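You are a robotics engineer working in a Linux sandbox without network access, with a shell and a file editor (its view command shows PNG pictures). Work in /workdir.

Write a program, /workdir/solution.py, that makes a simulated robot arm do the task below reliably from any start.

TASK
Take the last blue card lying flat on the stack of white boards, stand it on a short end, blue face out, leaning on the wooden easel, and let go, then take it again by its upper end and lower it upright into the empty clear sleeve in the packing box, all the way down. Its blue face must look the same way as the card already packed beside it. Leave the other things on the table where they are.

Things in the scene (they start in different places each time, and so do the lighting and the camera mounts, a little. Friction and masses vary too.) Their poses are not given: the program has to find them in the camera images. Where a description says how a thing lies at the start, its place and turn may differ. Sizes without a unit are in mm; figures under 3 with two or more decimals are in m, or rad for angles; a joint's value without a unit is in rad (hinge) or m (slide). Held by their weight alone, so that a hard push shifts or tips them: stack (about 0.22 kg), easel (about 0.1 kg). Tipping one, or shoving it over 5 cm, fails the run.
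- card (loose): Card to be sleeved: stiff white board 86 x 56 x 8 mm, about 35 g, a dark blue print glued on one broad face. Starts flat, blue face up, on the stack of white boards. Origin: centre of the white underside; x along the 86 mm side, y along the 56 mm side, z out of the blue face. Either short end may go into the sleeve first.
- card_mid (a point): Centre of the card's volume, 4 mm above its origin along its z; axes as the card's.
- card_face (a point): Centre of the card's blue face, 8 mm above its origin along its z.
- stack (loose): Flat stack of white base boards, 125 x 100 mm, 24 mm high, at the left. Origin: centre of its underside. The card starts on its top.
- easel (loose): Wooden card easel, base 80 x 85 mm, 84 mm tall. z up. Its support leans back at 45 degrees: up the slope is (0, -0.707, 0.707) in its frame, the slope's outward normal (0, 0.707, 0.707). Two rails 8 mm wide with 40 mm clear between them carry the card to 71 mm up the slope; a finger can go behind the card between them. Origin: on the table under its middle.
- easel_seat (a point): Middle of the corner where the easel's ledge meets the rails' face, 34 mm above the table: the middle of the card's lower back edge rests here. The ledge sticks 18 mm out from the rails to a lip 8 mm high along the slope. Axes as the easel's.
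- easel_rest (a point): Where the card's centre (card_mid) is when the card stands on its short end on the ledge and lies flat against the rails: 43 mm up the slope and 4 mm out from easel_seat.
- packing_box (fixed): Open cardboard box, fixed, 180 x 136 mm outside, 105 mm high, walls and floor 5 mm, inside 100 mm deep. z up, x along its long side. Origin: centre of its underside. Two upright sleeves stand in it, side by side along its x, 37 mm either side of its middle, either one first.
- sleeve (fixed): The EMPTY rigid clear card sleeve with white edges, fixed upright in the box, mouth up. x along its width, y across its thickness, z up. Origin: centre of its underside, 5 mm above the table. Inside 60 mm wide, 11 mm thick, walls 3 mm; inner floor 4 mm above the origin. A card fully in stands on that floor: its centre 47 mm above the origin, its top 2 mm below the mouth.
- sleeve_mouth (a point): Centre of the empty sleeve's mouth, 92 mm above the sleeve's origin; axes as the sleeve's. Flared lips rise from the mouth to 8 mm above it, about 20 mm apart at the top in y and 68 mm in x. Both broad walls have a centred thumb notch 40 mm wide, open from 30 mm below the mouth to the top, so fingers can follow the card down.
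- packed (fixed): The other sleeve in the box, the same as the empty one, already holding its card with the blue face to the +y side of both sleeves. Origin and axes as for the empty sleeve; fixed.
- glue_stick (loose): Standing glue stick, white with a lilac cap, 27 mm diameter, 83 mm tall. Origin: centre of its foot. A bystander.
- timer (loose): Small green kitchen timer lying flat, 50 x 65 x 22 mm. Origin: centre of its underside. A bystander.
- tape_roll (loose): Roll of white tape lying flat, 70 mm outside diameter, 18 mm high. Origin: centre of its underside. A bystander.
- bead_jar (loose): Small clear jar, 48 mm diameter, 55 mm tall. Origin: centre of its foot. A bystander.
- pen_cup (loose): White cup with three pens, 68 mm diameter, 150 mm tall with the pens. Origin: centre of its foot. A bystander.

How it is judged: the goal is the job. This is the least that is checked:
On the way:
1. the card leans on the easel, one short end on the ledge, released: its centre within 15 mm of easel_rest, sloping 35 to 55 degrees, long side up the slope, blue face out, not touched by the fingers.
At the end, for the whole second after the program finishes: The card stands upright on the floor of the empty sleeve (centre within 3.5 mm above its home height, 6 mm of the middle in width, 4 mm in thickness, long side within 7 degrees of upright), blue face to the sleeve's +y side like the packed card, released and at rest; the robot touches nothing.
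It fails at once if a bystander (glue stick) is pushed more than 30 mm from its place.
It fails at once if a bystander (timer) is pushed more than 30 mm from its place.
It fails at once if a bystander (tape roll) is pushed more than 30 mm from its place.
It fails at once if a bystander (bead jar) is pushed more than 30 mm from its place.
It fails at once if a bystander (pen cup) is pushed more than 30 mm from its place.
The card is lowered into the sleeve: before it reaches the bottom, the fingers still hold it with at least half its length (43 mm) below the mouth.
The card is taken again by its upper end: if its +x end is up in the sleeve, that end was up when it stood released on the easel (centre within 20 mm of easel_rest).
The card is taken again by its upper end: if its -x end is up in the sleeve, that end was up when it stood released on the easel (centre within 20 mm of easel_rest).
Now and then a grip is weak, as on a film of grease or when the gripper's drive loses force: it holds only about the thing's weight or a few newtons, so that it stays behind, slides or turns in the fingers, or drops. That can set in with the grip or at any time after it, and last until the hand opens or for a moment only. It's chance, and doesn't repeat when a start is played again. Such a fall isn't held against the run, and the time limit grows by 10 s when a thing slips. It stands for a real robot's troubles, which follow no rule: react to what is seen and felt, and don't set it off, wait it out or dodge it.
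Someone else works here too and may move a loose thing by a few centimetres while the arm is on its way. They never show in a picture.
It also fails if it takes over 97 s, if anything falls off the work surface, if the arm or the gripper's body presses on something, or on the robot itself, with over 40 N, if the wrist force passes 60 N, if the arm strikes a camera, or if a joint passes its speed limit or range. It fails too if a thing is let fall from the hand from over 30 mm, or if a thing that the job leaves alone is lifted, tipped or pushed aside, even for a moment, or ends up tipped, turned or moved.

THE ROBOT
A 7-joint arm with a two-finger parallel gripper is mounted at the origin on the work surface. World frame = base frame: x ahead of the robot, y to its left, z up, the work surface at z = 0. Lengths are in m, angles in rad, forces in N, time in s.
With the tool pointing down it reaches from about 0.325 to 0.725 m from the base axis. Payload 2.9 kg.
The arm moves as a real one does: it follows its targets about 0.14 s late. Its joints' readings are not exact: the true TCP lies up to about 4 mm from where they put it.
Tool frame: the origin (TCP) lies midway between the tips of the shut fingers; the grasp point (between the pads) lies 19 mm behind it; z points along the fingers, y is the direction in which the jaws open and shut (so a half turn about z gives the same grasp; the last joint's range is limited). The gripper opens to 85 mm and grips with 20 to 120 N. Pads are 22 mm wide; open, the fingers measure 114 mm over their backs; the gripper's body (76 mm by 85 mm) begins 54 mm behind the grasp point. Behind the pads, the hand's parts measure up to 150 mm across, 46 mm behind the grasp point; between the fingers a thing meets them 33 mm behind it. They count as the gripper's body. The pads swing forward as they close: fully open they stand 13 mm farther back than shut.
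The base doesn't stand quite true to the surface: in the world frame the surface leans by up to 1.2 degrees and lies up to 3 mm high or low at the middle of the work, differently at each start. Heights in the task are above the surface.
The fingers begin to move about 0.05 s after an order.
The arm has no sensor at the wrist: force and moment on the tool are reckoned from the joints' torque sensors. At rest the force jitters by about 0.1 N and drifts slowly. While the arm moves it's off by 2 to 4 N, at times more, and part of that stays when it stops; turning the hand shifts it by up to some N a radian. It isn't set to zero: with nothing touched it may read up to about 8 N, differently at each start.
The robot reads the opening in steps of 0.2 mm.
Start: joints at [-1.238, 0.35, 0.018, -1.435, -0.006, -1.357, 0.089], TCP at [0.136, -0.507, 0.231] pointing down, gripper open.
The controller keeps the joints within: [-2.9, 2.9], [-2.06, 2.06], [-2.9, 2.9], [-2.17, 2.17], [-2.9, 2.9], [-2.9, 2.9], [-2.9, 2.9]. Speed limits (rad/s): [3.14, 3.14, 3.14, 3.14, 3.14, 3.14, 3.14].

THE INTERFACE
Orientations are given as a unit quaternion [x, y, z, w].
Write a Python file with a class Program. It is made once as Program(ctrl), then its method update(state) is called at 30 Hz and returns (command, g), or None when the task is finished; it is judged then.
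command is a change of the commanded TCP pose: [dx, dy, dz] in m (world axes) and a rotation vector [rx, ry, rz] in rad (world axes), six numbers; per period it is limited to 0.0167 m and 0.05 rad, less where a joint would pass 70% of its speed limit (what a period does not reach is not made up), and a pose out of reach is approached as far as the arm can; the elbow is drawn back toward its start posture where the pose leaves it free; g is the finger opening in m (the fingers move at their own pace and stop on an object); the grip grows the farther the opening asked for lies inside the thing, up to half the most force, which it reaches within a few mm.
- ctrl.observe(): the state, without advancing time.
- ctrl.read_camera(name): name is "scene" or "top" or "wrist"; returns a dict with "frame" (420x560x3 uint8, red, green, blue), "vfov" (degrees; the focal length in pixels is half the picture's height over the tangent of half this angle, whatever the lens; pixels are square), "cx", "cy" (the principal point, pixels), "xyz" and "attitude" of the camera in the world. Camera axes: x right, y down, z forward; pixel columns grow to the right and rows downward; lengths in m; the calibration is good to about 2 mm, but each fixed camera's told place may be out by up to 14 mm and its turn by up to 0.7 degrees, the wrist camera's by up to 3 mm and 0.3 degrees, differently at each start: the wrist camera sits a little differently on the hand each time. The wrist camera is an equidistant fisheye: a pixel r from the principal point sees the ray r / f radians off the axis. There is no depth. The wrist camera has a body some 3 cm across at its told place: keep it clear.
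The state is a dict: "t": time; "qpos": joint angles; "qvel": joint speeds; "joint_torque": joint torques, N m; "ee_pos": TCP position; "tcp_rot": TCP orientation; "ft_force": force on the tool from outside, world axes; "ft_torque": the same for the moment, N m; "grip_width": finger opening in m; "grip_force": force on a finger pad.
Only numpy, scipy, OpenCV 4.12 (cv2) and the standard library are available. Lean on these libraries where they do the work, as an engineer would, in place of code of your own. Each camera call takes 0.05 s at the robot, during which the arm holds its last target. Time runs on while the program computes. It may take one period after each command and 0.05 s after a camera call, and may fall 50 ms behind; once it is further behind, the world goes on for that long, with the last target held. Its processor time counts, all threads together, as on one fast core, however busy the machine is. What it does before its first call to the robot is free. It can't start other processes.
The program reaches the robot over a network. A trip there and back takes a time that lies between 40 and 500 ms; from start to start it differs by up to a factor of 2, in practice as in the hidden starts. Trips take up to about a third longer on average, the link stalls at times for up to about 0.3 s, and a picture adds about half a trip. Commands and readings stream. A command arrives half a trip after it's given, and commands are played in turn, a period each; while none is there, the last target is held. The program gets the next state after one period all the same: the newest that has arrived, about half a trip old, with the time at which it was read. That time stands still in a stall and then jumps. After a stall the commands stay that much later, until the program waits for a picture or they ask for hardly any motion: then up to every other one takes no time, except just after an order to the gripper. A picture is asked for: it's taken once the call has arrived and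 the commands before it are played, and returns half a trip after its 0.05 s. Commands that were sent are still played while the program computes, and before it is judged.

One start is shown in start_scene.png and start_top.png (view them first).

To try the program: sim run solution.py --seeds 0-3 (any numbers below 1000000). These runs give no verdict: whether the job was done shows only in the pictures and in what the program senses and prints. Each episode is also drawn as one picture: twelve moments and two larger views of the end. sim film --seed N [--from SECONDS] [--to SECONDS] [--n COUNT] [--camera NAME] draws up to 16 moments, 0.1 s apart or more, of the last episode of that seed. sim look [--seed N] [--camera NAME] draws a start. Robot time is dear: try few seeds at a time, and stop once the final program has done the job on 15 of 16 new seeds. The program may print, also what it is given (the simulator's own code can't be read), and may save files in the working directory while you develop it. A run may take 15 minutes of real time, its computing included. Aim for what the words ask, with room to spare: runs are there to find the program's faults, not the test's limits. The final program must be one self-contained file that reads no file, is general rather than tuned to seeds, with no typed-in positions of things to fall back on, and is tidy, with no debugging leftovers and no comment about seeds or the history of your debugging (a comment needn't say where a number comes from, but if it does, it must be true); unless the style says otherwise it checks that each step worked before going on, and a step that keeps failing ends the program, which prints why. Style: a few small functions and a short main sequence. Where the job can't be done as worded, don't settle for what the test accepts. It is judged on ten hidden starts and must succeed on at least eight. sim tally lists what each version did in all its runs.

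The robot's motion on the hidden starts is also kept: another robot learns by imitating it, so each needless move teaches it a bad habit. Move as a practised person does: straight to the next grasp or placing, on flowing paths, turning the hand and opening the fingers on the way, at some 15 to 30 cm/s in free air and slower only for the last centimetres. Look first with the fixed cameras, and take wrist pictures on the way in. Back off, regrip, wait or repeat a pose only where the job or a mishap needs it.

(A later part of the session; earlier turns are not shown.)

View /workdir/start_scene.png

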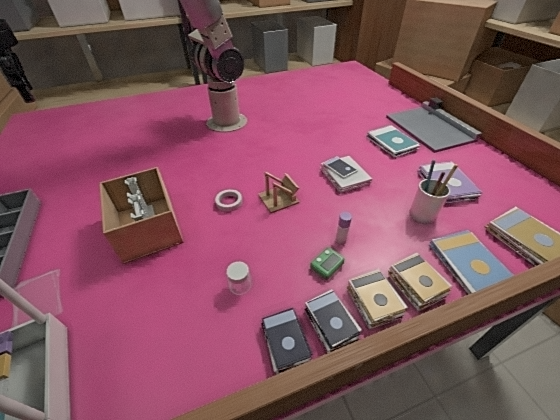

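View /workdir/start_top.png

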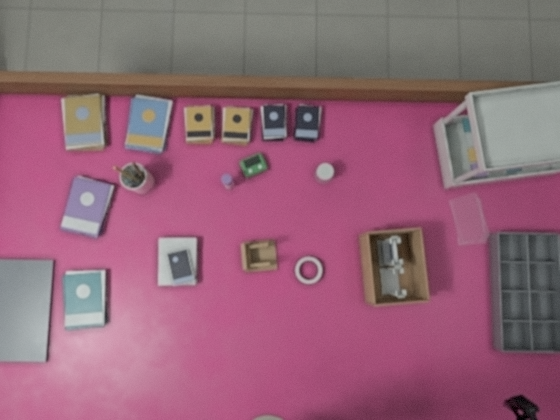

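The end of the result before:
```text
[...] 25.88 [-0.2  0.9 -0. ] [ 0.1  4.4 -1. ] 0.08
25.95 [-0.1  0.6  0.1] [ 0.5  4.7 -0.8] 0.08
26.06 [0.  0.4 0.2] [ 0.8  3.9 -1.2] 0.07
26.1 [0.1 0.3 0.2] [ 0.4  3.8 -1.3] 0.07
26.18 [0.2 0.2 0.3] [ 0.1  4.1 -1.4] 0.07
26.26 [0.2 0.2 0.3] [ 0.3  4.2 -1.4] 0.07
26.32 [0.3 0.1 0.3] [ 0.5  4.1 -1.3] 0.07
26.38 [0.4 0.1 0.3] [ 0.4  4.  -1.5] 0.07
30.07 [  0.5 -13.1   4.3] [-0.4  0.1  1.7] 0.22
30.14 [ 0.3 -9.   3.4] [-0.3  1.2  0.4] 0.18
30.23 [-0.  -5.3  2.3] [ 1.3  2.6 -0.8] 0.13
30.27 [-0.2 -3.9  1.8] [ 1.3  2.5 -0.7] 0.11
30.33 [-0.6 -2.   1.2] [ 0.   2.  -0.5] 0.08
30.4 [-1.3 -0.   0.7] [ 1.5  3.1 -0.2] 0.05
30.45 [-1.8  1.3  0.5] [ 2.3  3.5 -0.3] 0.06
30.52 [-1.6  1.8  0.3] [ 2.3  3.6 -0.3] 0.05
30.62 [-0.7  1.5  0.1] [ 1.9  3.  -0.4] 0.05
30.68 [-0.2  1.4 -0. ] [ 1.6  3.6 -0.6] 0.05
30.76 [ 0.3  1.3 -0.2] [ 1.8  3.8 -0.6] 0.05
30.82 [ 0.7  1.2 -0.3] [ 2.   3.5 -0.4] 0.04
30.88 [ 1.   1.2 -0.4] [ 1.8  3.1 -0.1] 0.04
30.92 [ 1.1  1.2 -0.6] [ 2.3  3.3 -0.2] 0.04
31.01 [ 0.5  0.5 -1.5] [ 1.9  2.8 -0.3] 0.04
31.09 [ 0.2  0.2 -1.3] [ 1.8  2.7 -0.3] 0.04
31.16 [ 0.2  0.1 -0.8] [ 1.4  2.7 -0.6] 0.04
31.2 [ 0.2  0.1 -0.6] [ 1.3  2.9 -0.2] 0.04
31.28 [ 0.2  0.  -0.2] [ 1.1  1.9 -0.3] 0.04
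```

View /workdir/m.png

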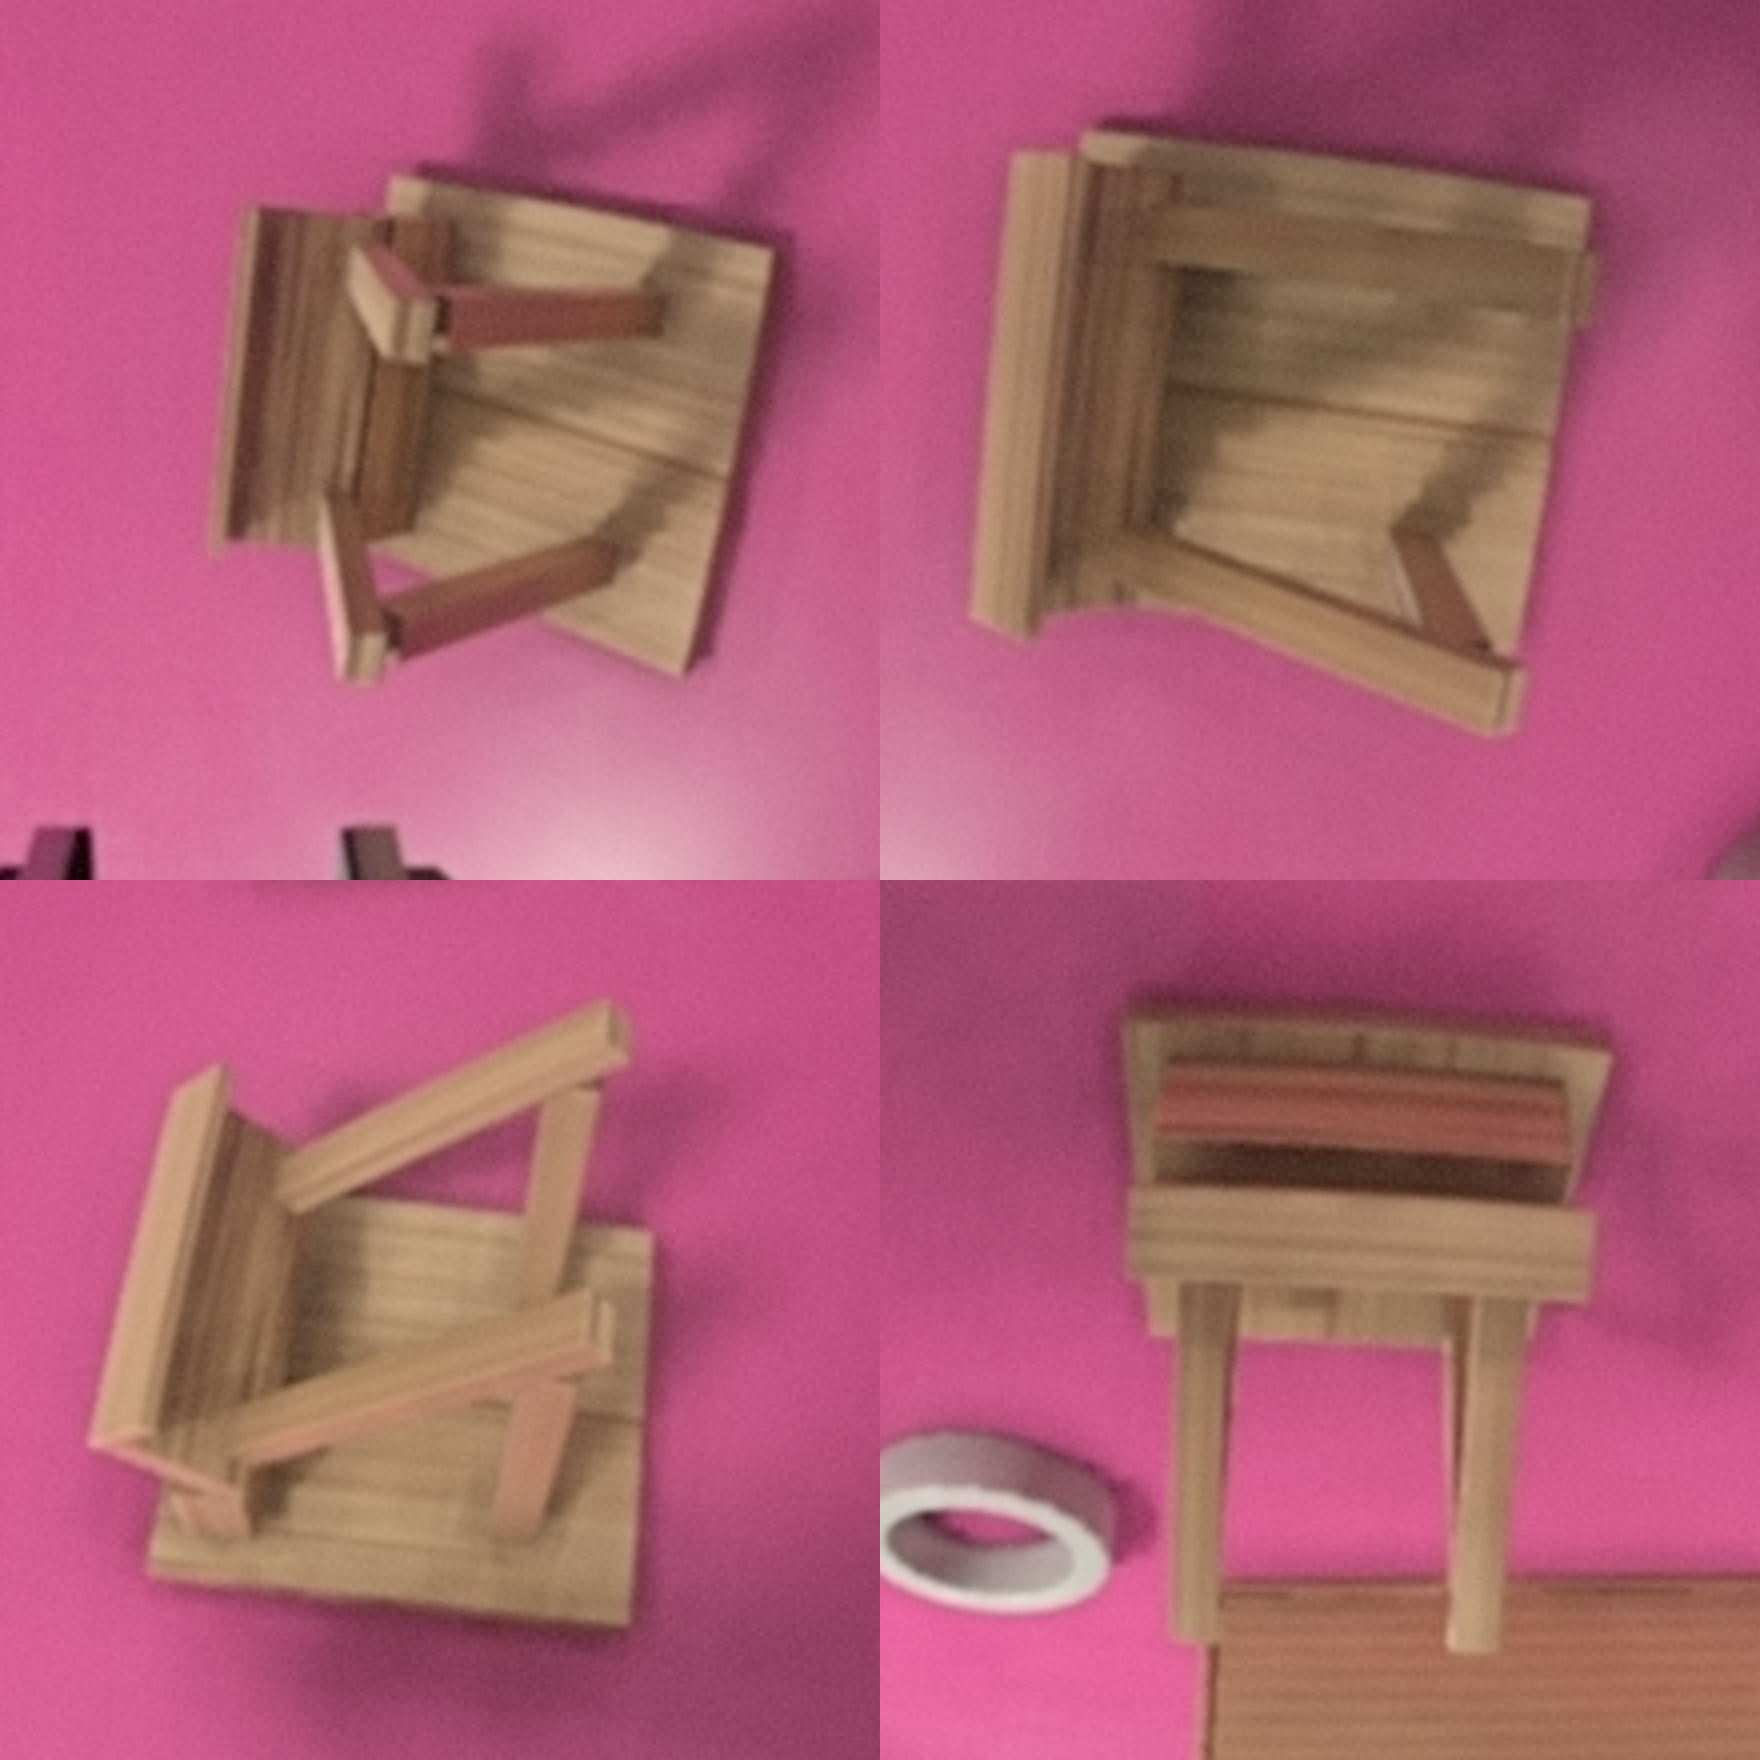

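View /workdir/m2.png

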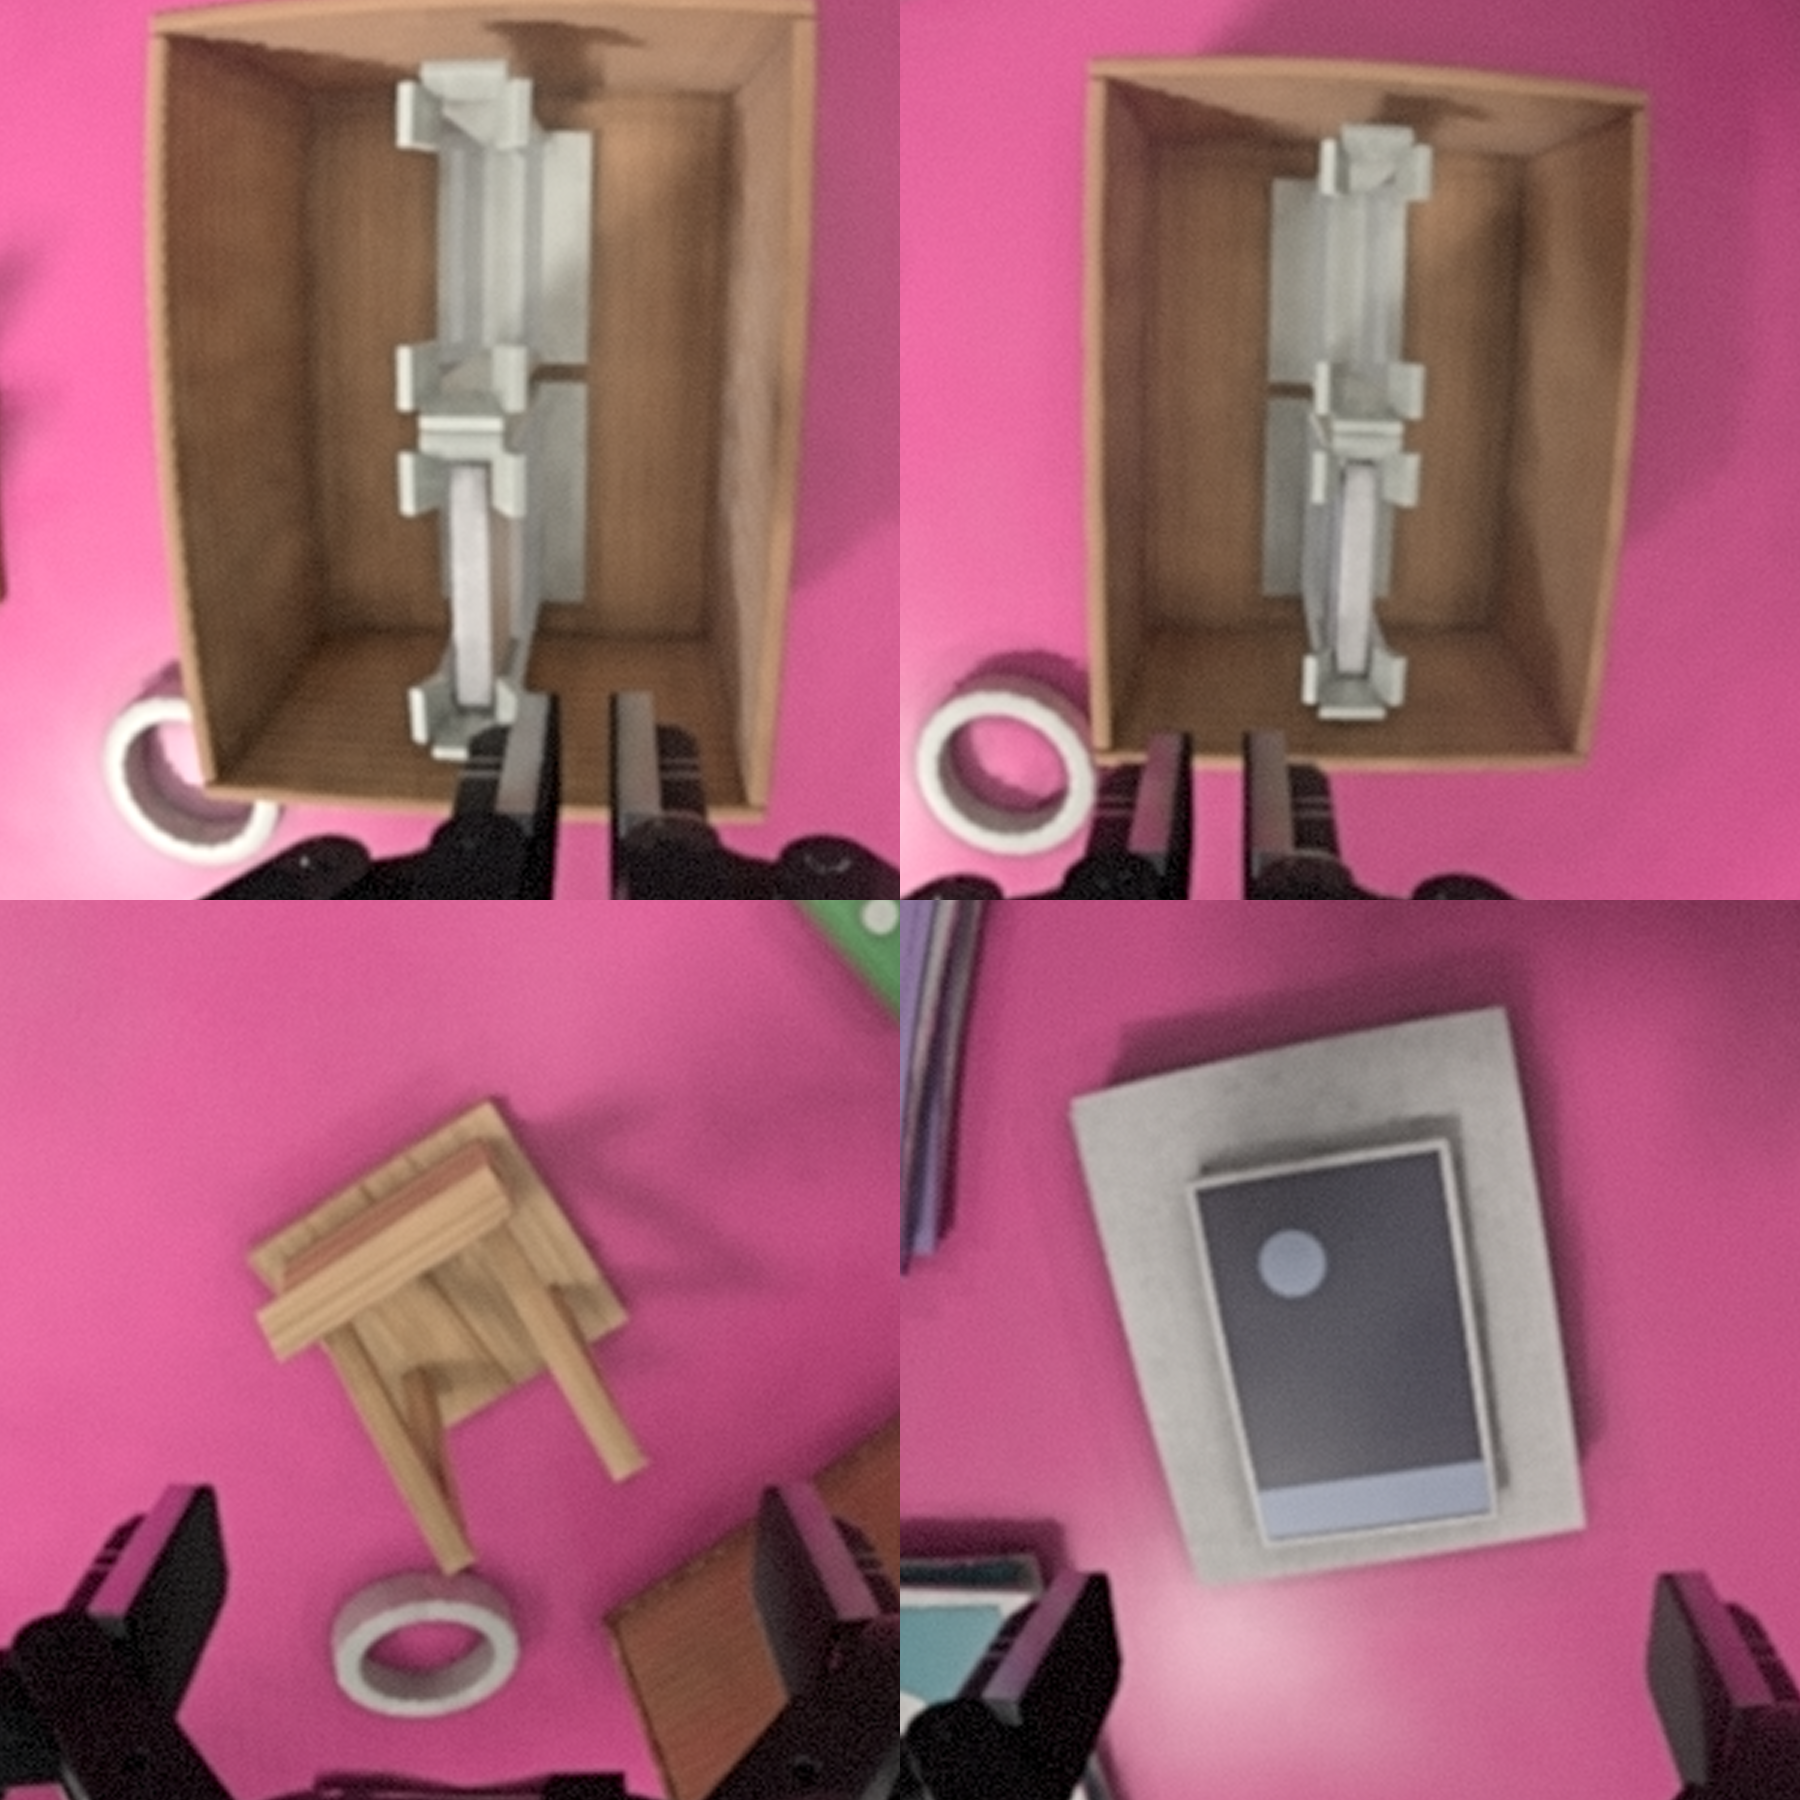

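```bash
cd /workdir; cat > dev/vis.py <<'E'
import cv2
import numpy as np
from scipy.optimize import least_squares
from scipy.spatial.transform import Rotation

MM = 1e-3


def pose(xyz=(0, 0, 0), rotvec=(0, 0, 0)):
    T = np.eye(4)
    T[:3, :3] = cv2.Rodrigues(np.array(rotvec, float))[0]
    T[:3, 3] = xyz
    return T


def quat_pose(xyz, quat):
    return pose(xyz, Rotation.from_quat(quat).as_rotvec())


def apply(T, points):
    return np.asarray(points) @ T[:3, :3].T + T[:3, 3]


def unit(v):
    return v / (np.linalg.norm(v, axis=-1, keepdims=True) + 1e-12)


inv = np.linalg.inv


def block(x, y, z, frame=np.eye(4)):
    """A cuboid from its extents in mm within a frame: (pose of its centre, half sizes)."""
    span = np.sort([x, y, z], axis=1) * MM
    return frame @ pose(span.mean(axis=1)), np.diff(span, axis=1)[:, 0] / 2


def moved(T, blocks):
    return [(T @ centre, half) for centre, half in blocks]


def hidden(eye, points, blocks):
    """Which lines of sight from the eye through the points meet one of the blocks."""
    hit = np.zeros(len(points), bool)
    for centre, half in blocks:
        start = apply(inv(centre), eye)
        ray = (points - eye) @ centre[:3, :3] + 1e-12
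        a, b = (-half - start) / ray, (half - start) / ray
        hit |= np.minimum(a, b).max(axis=1).clip(0) < np.maximum(a, b).min(axis=1)
    return hit


class Shape:
    """A thing made of blocks, and the mix of red, green and blue in which it outshines its background."""

    def __init__(self, blocks, colour, step=3 * MM):
        self.blocks, self.colour = blocks, np.float32(colour)
        edges = []
        for centre, half in blocks:
            for k in range(3):
                along, n1, n2 = np.roll(centre[:3, :3].T, -k, axis=0)
                length, h1, h2 = np.roll(half, -k)
                count = int(2 * length / step)
                for s in ((np.arange(count) + 0.5) * 2 - count) / max(count, 1) * length:
                    edges += [(centre[:3, 3] + s * along + a * h1 * n1 + b * h2 * n2, along, a * n1, b * n2)
                              for a in (-1, 1) for b in (-1, 1)]
        self.edges = np.array(edges).transpose(1, 0, 2)

    def outline(self, view, T, blockers=()):
        """Points of the outline in the thing's frame, their pixels and their outward normals in the picture."""
        eye = apply(inv(T), view.pose[:3, 3])
        p, along, n1, n2 = self.edges
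        rim = (((eye - p) * n1).sum(axis=1) > 0) != (((eye - p) * n2).sum(axis=1) > 0)
        p, along, bulge = p[rim], along[rim], (n1 + n2)[rim]
        out = unit(np.cross(along, p - eye))
        out *= np.sign((out * bulge).sum(axis=1))[:, None] * MM
        pixel, ahead, beside = (view.project(apply(T, q)) for q in (p, p + along * MM, p + out))
        normal = unit(ahead - pixel)[:, ::-1] * [1, -1]
        normal *= np.sign((normal * (beside - pixel)).sum(axis=1))[:, None]
        seen = ~hidden(eye, p + out / 2, self.blocks) & ~hidden(eye, p + 2 * out, self.blocks)
        seen &= ~hidden(eye, p, moved(inv(T), blockers))
        seen &= ((pixel > 3) & (pixel < view.size - 4)).all(axis=1)
        return p[seen], pixel[seen], normal[seen]


class View:
    """One picture and the camera that took it."""

    def __init__(self, shot, fisheye):
        self.rgb = cv2.GaussianBlur(shot["frame"].astype(np.float32), (0, 0), 0.7)
        self.size = np.array(self.rgb.shape[1::-1])
        self.focal = self.size[1] / 2 / np.tan(np.radians(shot["vfov"]) / 2)
        self.centre = np.array([shot["cx"], shot["cy"]])
        self.pose = quat_pose(shot["xyz"], shot["attitude"])
        self.fisheye = fisheye

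    def project(self, points):
        v = (points - self.pose[:3, 3]) @ self.pose[:3, :3]
        r, depth = np.linalg.norm(v[..., :2], axis=-1, keepdims=True) + 1e-12, v[..., 2:]
        return self.centre + self.focal * v[..., :2] / r * (np.arctan2(r, depth) if self.fisheye else r / depth)

    def on_level(self, pixels, z):
        """Where the pixels' rays meet the level plane at height z."""
        d = (pixels - self.centre) / self.focal
        r = np.linalg.norm(d, axis=-1, keepdims=True) + 1e-12
        ray = np.concatenate([d, r / np.tan(r) if self.fisheye else np.ones_like(r)], axis=-1) @ self.pose[:3, :3].T
        return self.pose[:3, 3] + ray * (z - self.pose[2, 3]) / ray[..., 2:]

    def sample(self, pixels):
        return cv2.remap(self.rgb, np.float32(pixels), None, cv2.INTER_LINEAR, borderMode=cv2.BORDER_REPLICATE)


def find_edges(view, colour, pixel, normal, reach):
    """The steepest fall of the colour along each normal: its distance in pixels and its steepness."""
    steps = np.arange(-reach - 1, reach + 1.1, 0.5)
    profile = view.sample(pixel[:, None] + steps[:, None] * normal[:, None]) @ colour
    fall, steps = profile[:, :-2] - profile[:, 2:], steps[1:-1]
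    i = 1 + (fall * (1 - 0.5 * (steps / (reach + 1)) ** 2))[:, 1:-1].argmax(axis=1)
    a, b, c = (fall[np.arange(len(i)), i + k] for k in (-1, 0, 1))
    return steps[i] + 0.5 * np.clip((c - a) / np.maximum(2 * (2 * b - a - c), 1e-3), -1, 1), b


def fit(view, shape, guess, slack, blockers=(), reaches=(7, 4, 2, 2)):
    """Refine a pose on the outline. slack: its expected error (3 in m, 3 in rad, in the thing's own axes).
    Returns the pose and the share of the outline that the picture bears out."""
    x = np.zeros(6)
    at = lambda x: guess @ pose(*np.split(x * slack, 2))
    for reach in reaches:
        points, pixel, normal = shape.outline(view, at(x), blockers)
        if len(points) < 10:
            return guess, 0.0
        shift, steep = find_edges(view, shape.colour, pixel, normal, reach)
        target, weight = pixel + shift[:, None] * normal, np.clip(steep / 8 - 0.5, 0, 1)
        miss = lambda x: ((view.project(apply(at(x), points)) - target) * normal).sum(axis=1)
        soften = lambda r: r / (1 + (4 * r / reach) ** 2) ** 0.4
        x = least_squares(lambda x: np.r_[weight * soften(miss(x)), x], x, method="lm", xtol=1e-3, ftol=1e-3).x
    return at(x), float(np.mean((np.abs(miss(x)) < 1.2) & (weight > 0.3)))
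E
cat > dev/draw.py <<'E'
from vis import *
import pickle
np.set_printoptions(precision=4,suppress=True,linewidth=200)
def draw(view,items,P,h=110,z=4):
    u=view.project(np.array(P)).round(); M=np.array([[z,0,-(u[0]-h)*z+(z-1)/2],[0,z,-(u[1]-h)*z+(z-1)/2]],float)
    im=cv2.warpAffine(view.rgb[...,::-1].clip(0,255).astype(np.uint8),M,(int(2*h*z),int(2*h*z)),flags=cv2.INTER_CUBIC)
    for it in items:
        px=it if isinstance(it,np.ndarray) else it[0].outline(view,*it[1:])[1]
        for q in px@M[:,:2].T+M[:,2]: cv2.circle(im,tuple(int(v) for v in q.round()),2,(0,255,0),-1)
    return im
def sheet(ims,n,name='m.png'):
    ims=list(ims)
    while len(ims)%n: ims.append(ims[0]*0)
    cv2.imwrite('/workdir/'+name,np.vstack([np.hstack(ims[i:i+n]) for i in range(0,len(ims),n)]))
E
cat > dev/em.py <<'E'
from draw import *
log,pics=pickle.load(open('/workdir/dev/d/ex1.pkl','rb'))
V=[View(p,True) for n,p,s in pics]
org={2:(217,56,0,0),3:(183,50,880,0),4:(182,37,0,880),5:(136,42,880,880)}
def tri(obs):
    f=lambda X:np.concatenate([V[i].project(X)-((np.array(u)-org[i][2:]-1.5)/4+org[i][:2]) for i,u in obs.items()])
    r=least_squares(f,[.53,0,.04]);return r.x,np.abs(r.fun).max()
pts=dict(rp={2:(775,248),3:(1590,200),4:(655,1233)},rm={2:(685,675),4:(630,1620)},fp={2:(393,178),3:(1085,133)},fm={4:(148,1572),5:(1128,1015)},
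 railp={4:(610,1000),3:(1582,255),5:(1497,1650)},railm={4:(590,1350),3:(1495,737),2:(340,675)},railm_back={4:(612,1358),3:(1518,728),2:(378,678)},lipp={4:(220,1067),2:(247,208),5:(1592,1298)},lipm={4:(147,1440),2:(210,545),3:(1025,638),5:(1130,1275)},lipm_low={4:(92,1443),3:(972,613),5:(1130,1190)},
 post={4:(535,1538),3:(1398,540)},blk={4:(250,1535),2:(412,530)},blkf={4:(185,1520),5:(1165,1065)})
X={k:tri(v) for k,v in pts.items()}
c=np.mean([X[k][0] for k in ('rp','rm','fp','fm')],0); d=X['rp'][0]-X['rm'][0]+X['fp'][0]-X['fm'][0]; yaw=np.arctan2(d[1],d[0]);print(c,yaw)
for k in X: print(k,apply(inv(pose(c,(0,0,yaw))),X[k][0])*1e3,X[k][1])
E
cd dev; python3 em.py
```

```text
[ 0.5375 -0.0093  0.0086] -0.13553578710371075
rp [ 40.1992 -41.5298  -2.1083] 2.0866631840516447
rm [-38.8386 -41.7482  -0.8385] 1.9073976785534512
fp [38.2815 41.5298 -0.341 ] 0.3195516705266641
fm [-39.6421  41.7482   3.2878] 3.120129339934522
railp [ 29.1144 -21.8778  80.0564] 4.037895079753298
railm [-26.1162 -22.6423  77.1201] 3.212728772725484
railm_back [-25.6348 -26.0806  73.7794] 3.727513450341803
lipp [33.3657 36.2096 49.0035] 4.087352844153884
lipm [-31.8956  34.5996  49.783 ] 5.002326905200931
lipm_low [-31.8092  44.1097  43.3285] 3.5161502190508145
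post [-23.8696 -21.5415  -6.6185] 1.932563267012199
blk [-32.833   25.9266  -0.3138] 1.5353732336177472
blkf [-32.1756  36.1517   9.3578] 2.083544579163288
```

```bash
cd /workdir/dev; cat > em2.py <<'E'
from draw import *
log,pics=pickle.load(open('/workdir/dev/d/ex1.pkl','rb'))
V=[View(p,True) for n,p,s in pics][2:7]
log,pics=pickle.load(open('/workdir/dev/d/ex0.pkl','rb'))
V+=[View(p,True) for n,p,s in pics][5:8]
names='ys tb wl tl tlip tr by0 by1 bz py pw bx by rx0 rx1 rl pa'.split()
p0=np.array([27,6,33,5,3,6,25,36,30,-17,3,40,42.5,20,28,71,0.])
def easel(p):
    ys,tb,wl,tl,tlip,tr,by0,by1,bz,py,pw,bx,by,rx0,rx1,rl,pa=p
    S=pose((0,ys*MM,.034),(-np.pi/4,0,0)) # y down the slope, z out
    b=[block((-bx,bx),(-by,by),(0,tb)),block((-wl,wl),(0,tl),(-tr,18),S),block((-wl,wl),(-8,tl),(18,18+tlip),S),block((-wl,wl),(by0,by1),(tb,bz))]
    for s in (-1,1): b+=[block((s*rx0,s*rx1),(-rl,0),(-tr,0),S),block((s*rx0,s*rx1),(-pw,pw),(0,66),pose((0,py*MM,0),(pa/60,0,0)))]
    return b
col=(0,1,-1)
T0=pose((.5375,-.0093,.002),(0,0,-.135)); sl=np.array([.005,.005,.005,.02,.02,.05])
sh=Shape(easel(p0),col,.002)
Ts=[fit(v,sh,T0,sl,reaches=(8,6,4,3))[0] for v in V]
sig=np.array([3,2,3,2,2,2,4,4,3,4,1,.3,.3,.3,.3,.3,3])
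p=p0.copy()
for it,reach in enumerate([5,4,3,3,2,2,2]):
    sh=Shape(easel(p),col,.002); B=easel(p); D=[]
    for v,T in zip(V,Ts):
        pts,px,n=sh.outline(v,T); s,st=find_edges(v,sh.colour,px,n,reach)
        own=np.array([np.abs(apply(inv(c),pts)/h) for c,h in B]); k=np.abs(np.sort(own,2)[...,1:]-1).sum(2).argmin(0)
        loc=np.array([apply(inv(B[j][0]),q)/B[j][1] for j,q in zip(k,pts)])
        D.append((k,loc,px+s[:,None]*n,n,np.clip(st/8-.5,0,1)))
    def f(x):
        B=easel(x[:len(p)]); C=np.array([b[0] for b in B]);H=np.array([b[1] for b in B]); r=[(x[:len(p)]-p0)/sig*2]
        for i,(v,T,(k,loc,tg,n,w)) in enumerate(zip(V,Ts,D)):
            d=x[len(p)+6*i:][:6]; P=np.einsum('nij,nj->ni',C[k,:3,:3],loc*H[k])+C[k,:3,3]
            r.append(w*((v.project(apply(T@pose(d[:3]*MM,d[3:]/100),P))-tg)*n).sum(1)); r.append(d*.1)
        return np.concatenate(r)
    r=least_squares(f,np.r_[p,np.zeros(6*len(V))],loss='cauchy',f_scale=reach/4)
    Ts=[T@pose(d[:3]*MM,d[3:]/100) for T,d in zip(Ts,r.x[len(p):].reshape(-1,6))]; p=r.x[:len(p)]
    print(dict(zip(names,p.round(1).tolist())),np.median(np.abs(r.fun)))
sh=Shape(easel(p),col,.002)
for v,T in zip(V,Ts): print(T[:3,3],Rotation.from_matrix(T[:3,:3]).as_rotvec(),fit(v,sh,T,sl)[1])
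sheet([draw(v,[(sh,T)],[.535,-.011,.04],100,3) for v,T in zip(V,Ts)],3)
E
python3 em2.py
```

View /workdir/m.png

```text
{'ys': 27.4, 'tb': 6.4, 'wl': 33.1, 'tl': 5.3, 'tlip': 2.8, 'tr': 6.4, 'by0': 25.0, 'by1': 36.5, 'bz': 30.3, 'py': -19.5, 'pw': 3.5, 'bx': 40.2, 'by': 42.5, 'rx0': 20.1, 'rx1': 27.9, 'rl': 71.0, 'pa': 0.4} 0.14332408104376648
{'ys': 27.4, 'tb': 6.4, 'wl': 33.1, 'tl': 5.3, 'tlip': 2.9, 'tr': 6.4, 'by0': 25.0, 'by1': 37.2, 'bz': 30.1, 'py': -20.1, 'pw': 4.0, 'bx': 40.2, 'by': 42.5, 'rx0': 20.2, 'rx1': 27.9, 'rl': 71.0, 'pa': 0.2} 0.14892633131777006
{'ys': 27.3, 'tb': 6.2, 'wl': 33.1, 'tl': 5.3, 'tlip': 2.9, 'tr': 6.4, 'by0': 25.0, 'by1': 37.6, 'bz': 30.2, 'py': -20.1, 'pw': 4.1, 'bx': 40.3, 'by': 42.5, 'rx0': 20.2, 'rx1': 27.9, 'rl': 71.0, 'pa': 0.3} 0.15334332699459863
{'ys': 27.3, 'tb': 6.3, 'wl': 33.1, 'tl': 5.3, 'tlip': 2.9, 'tr': 6.4, 'by0': 25.0, 'by1': 37.6, 'bz': 30.4, 'py': -20.2, 'pw': 4.0, 'bx': 40.3, 'by': 42.5, 'rx0': 20.2, 'rx1': 27.9, 'rl': 71.0, 'pa': 0.2} 0.14919026786671788
{'ys': 27.3, 'tb': 6.2, 'wl': 33.1, 'tl': 5.3, 'tlip': 2.9, 'tr': 6.4, 'by0': 25.0, 'by1': 37.6, 'bz': 30.2, 'py': -20.3, 'pw': 4.1, 'bx': 40.3, 'by': 42.5, 'rx0': 20.3, 'rx1': 27.9, 'rl': 71.0, 'pa': 0.2} 0.15091132906215213
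{'ys': 27.3, 'tb': 6.1, 'wl': 33.2, 'tl': 5.3, 'tlip': 2.9, 'tr': 6.4, 'by0': 25.0, 'by1': 37.4, 'bz': 30.3, 'py': -20.2, 'pw': 4.1, 'bx': 40.3, 'by': 42.5, 'rx0': 20.3, 'rx1': 27.9, 'rl': 71.0, 'pa': 0.2} 0.14680541424585544
{'ys': 27.3, 'tb': 6.2, 'wl': 33.1, 'tl': 5.3, 'tlip': 2.9, 'tr': 6.4, 'by0': 25.0, 'by1': 37.1, 'bz': 30.4, 'py': -20.4, 'pw': 4.0, 'bx': 40.3, 'by': 42.5, 'rx0': 20.2, 'rx1': 27.9, 'rl': 71.0, 'pa': 0.1} 0.14315959762129582
[ 0.5362 -0.0068 -0.0004] [ 0.0042  0.0131 -0.1238] 0.9409448818897638
[ 0.5369 -0.01    0.0007] [-0.0072  0.0245 -0.1241] 0.9679144385026738
[ 0.5388 -0.0071 -0.0004] [-0.0075  0.0217 -0.1228] 0.9890510948905109
[ 0.5384 -0.0131  0.0059] [-0.0077  0.0246 -0.1326] 0.8083623693379791
[ 0.5367 -0.0137  0.0025] [-0.0069  0.0172 -0.1264] 0.9761904761904762
[ 0.5361 -0.0097  0.0012] [-0.0047  0.025  -0.1241] 0.967741935483871
[ 0.5365 -0.0077  0.0018] [-0.0317  0.0121 -0.1239] 0.9744680851063829
[ 0.5417 -0.0107  0.0013] [-0.0119  0.0231 -0.13  ] 0.9421487603305785
```

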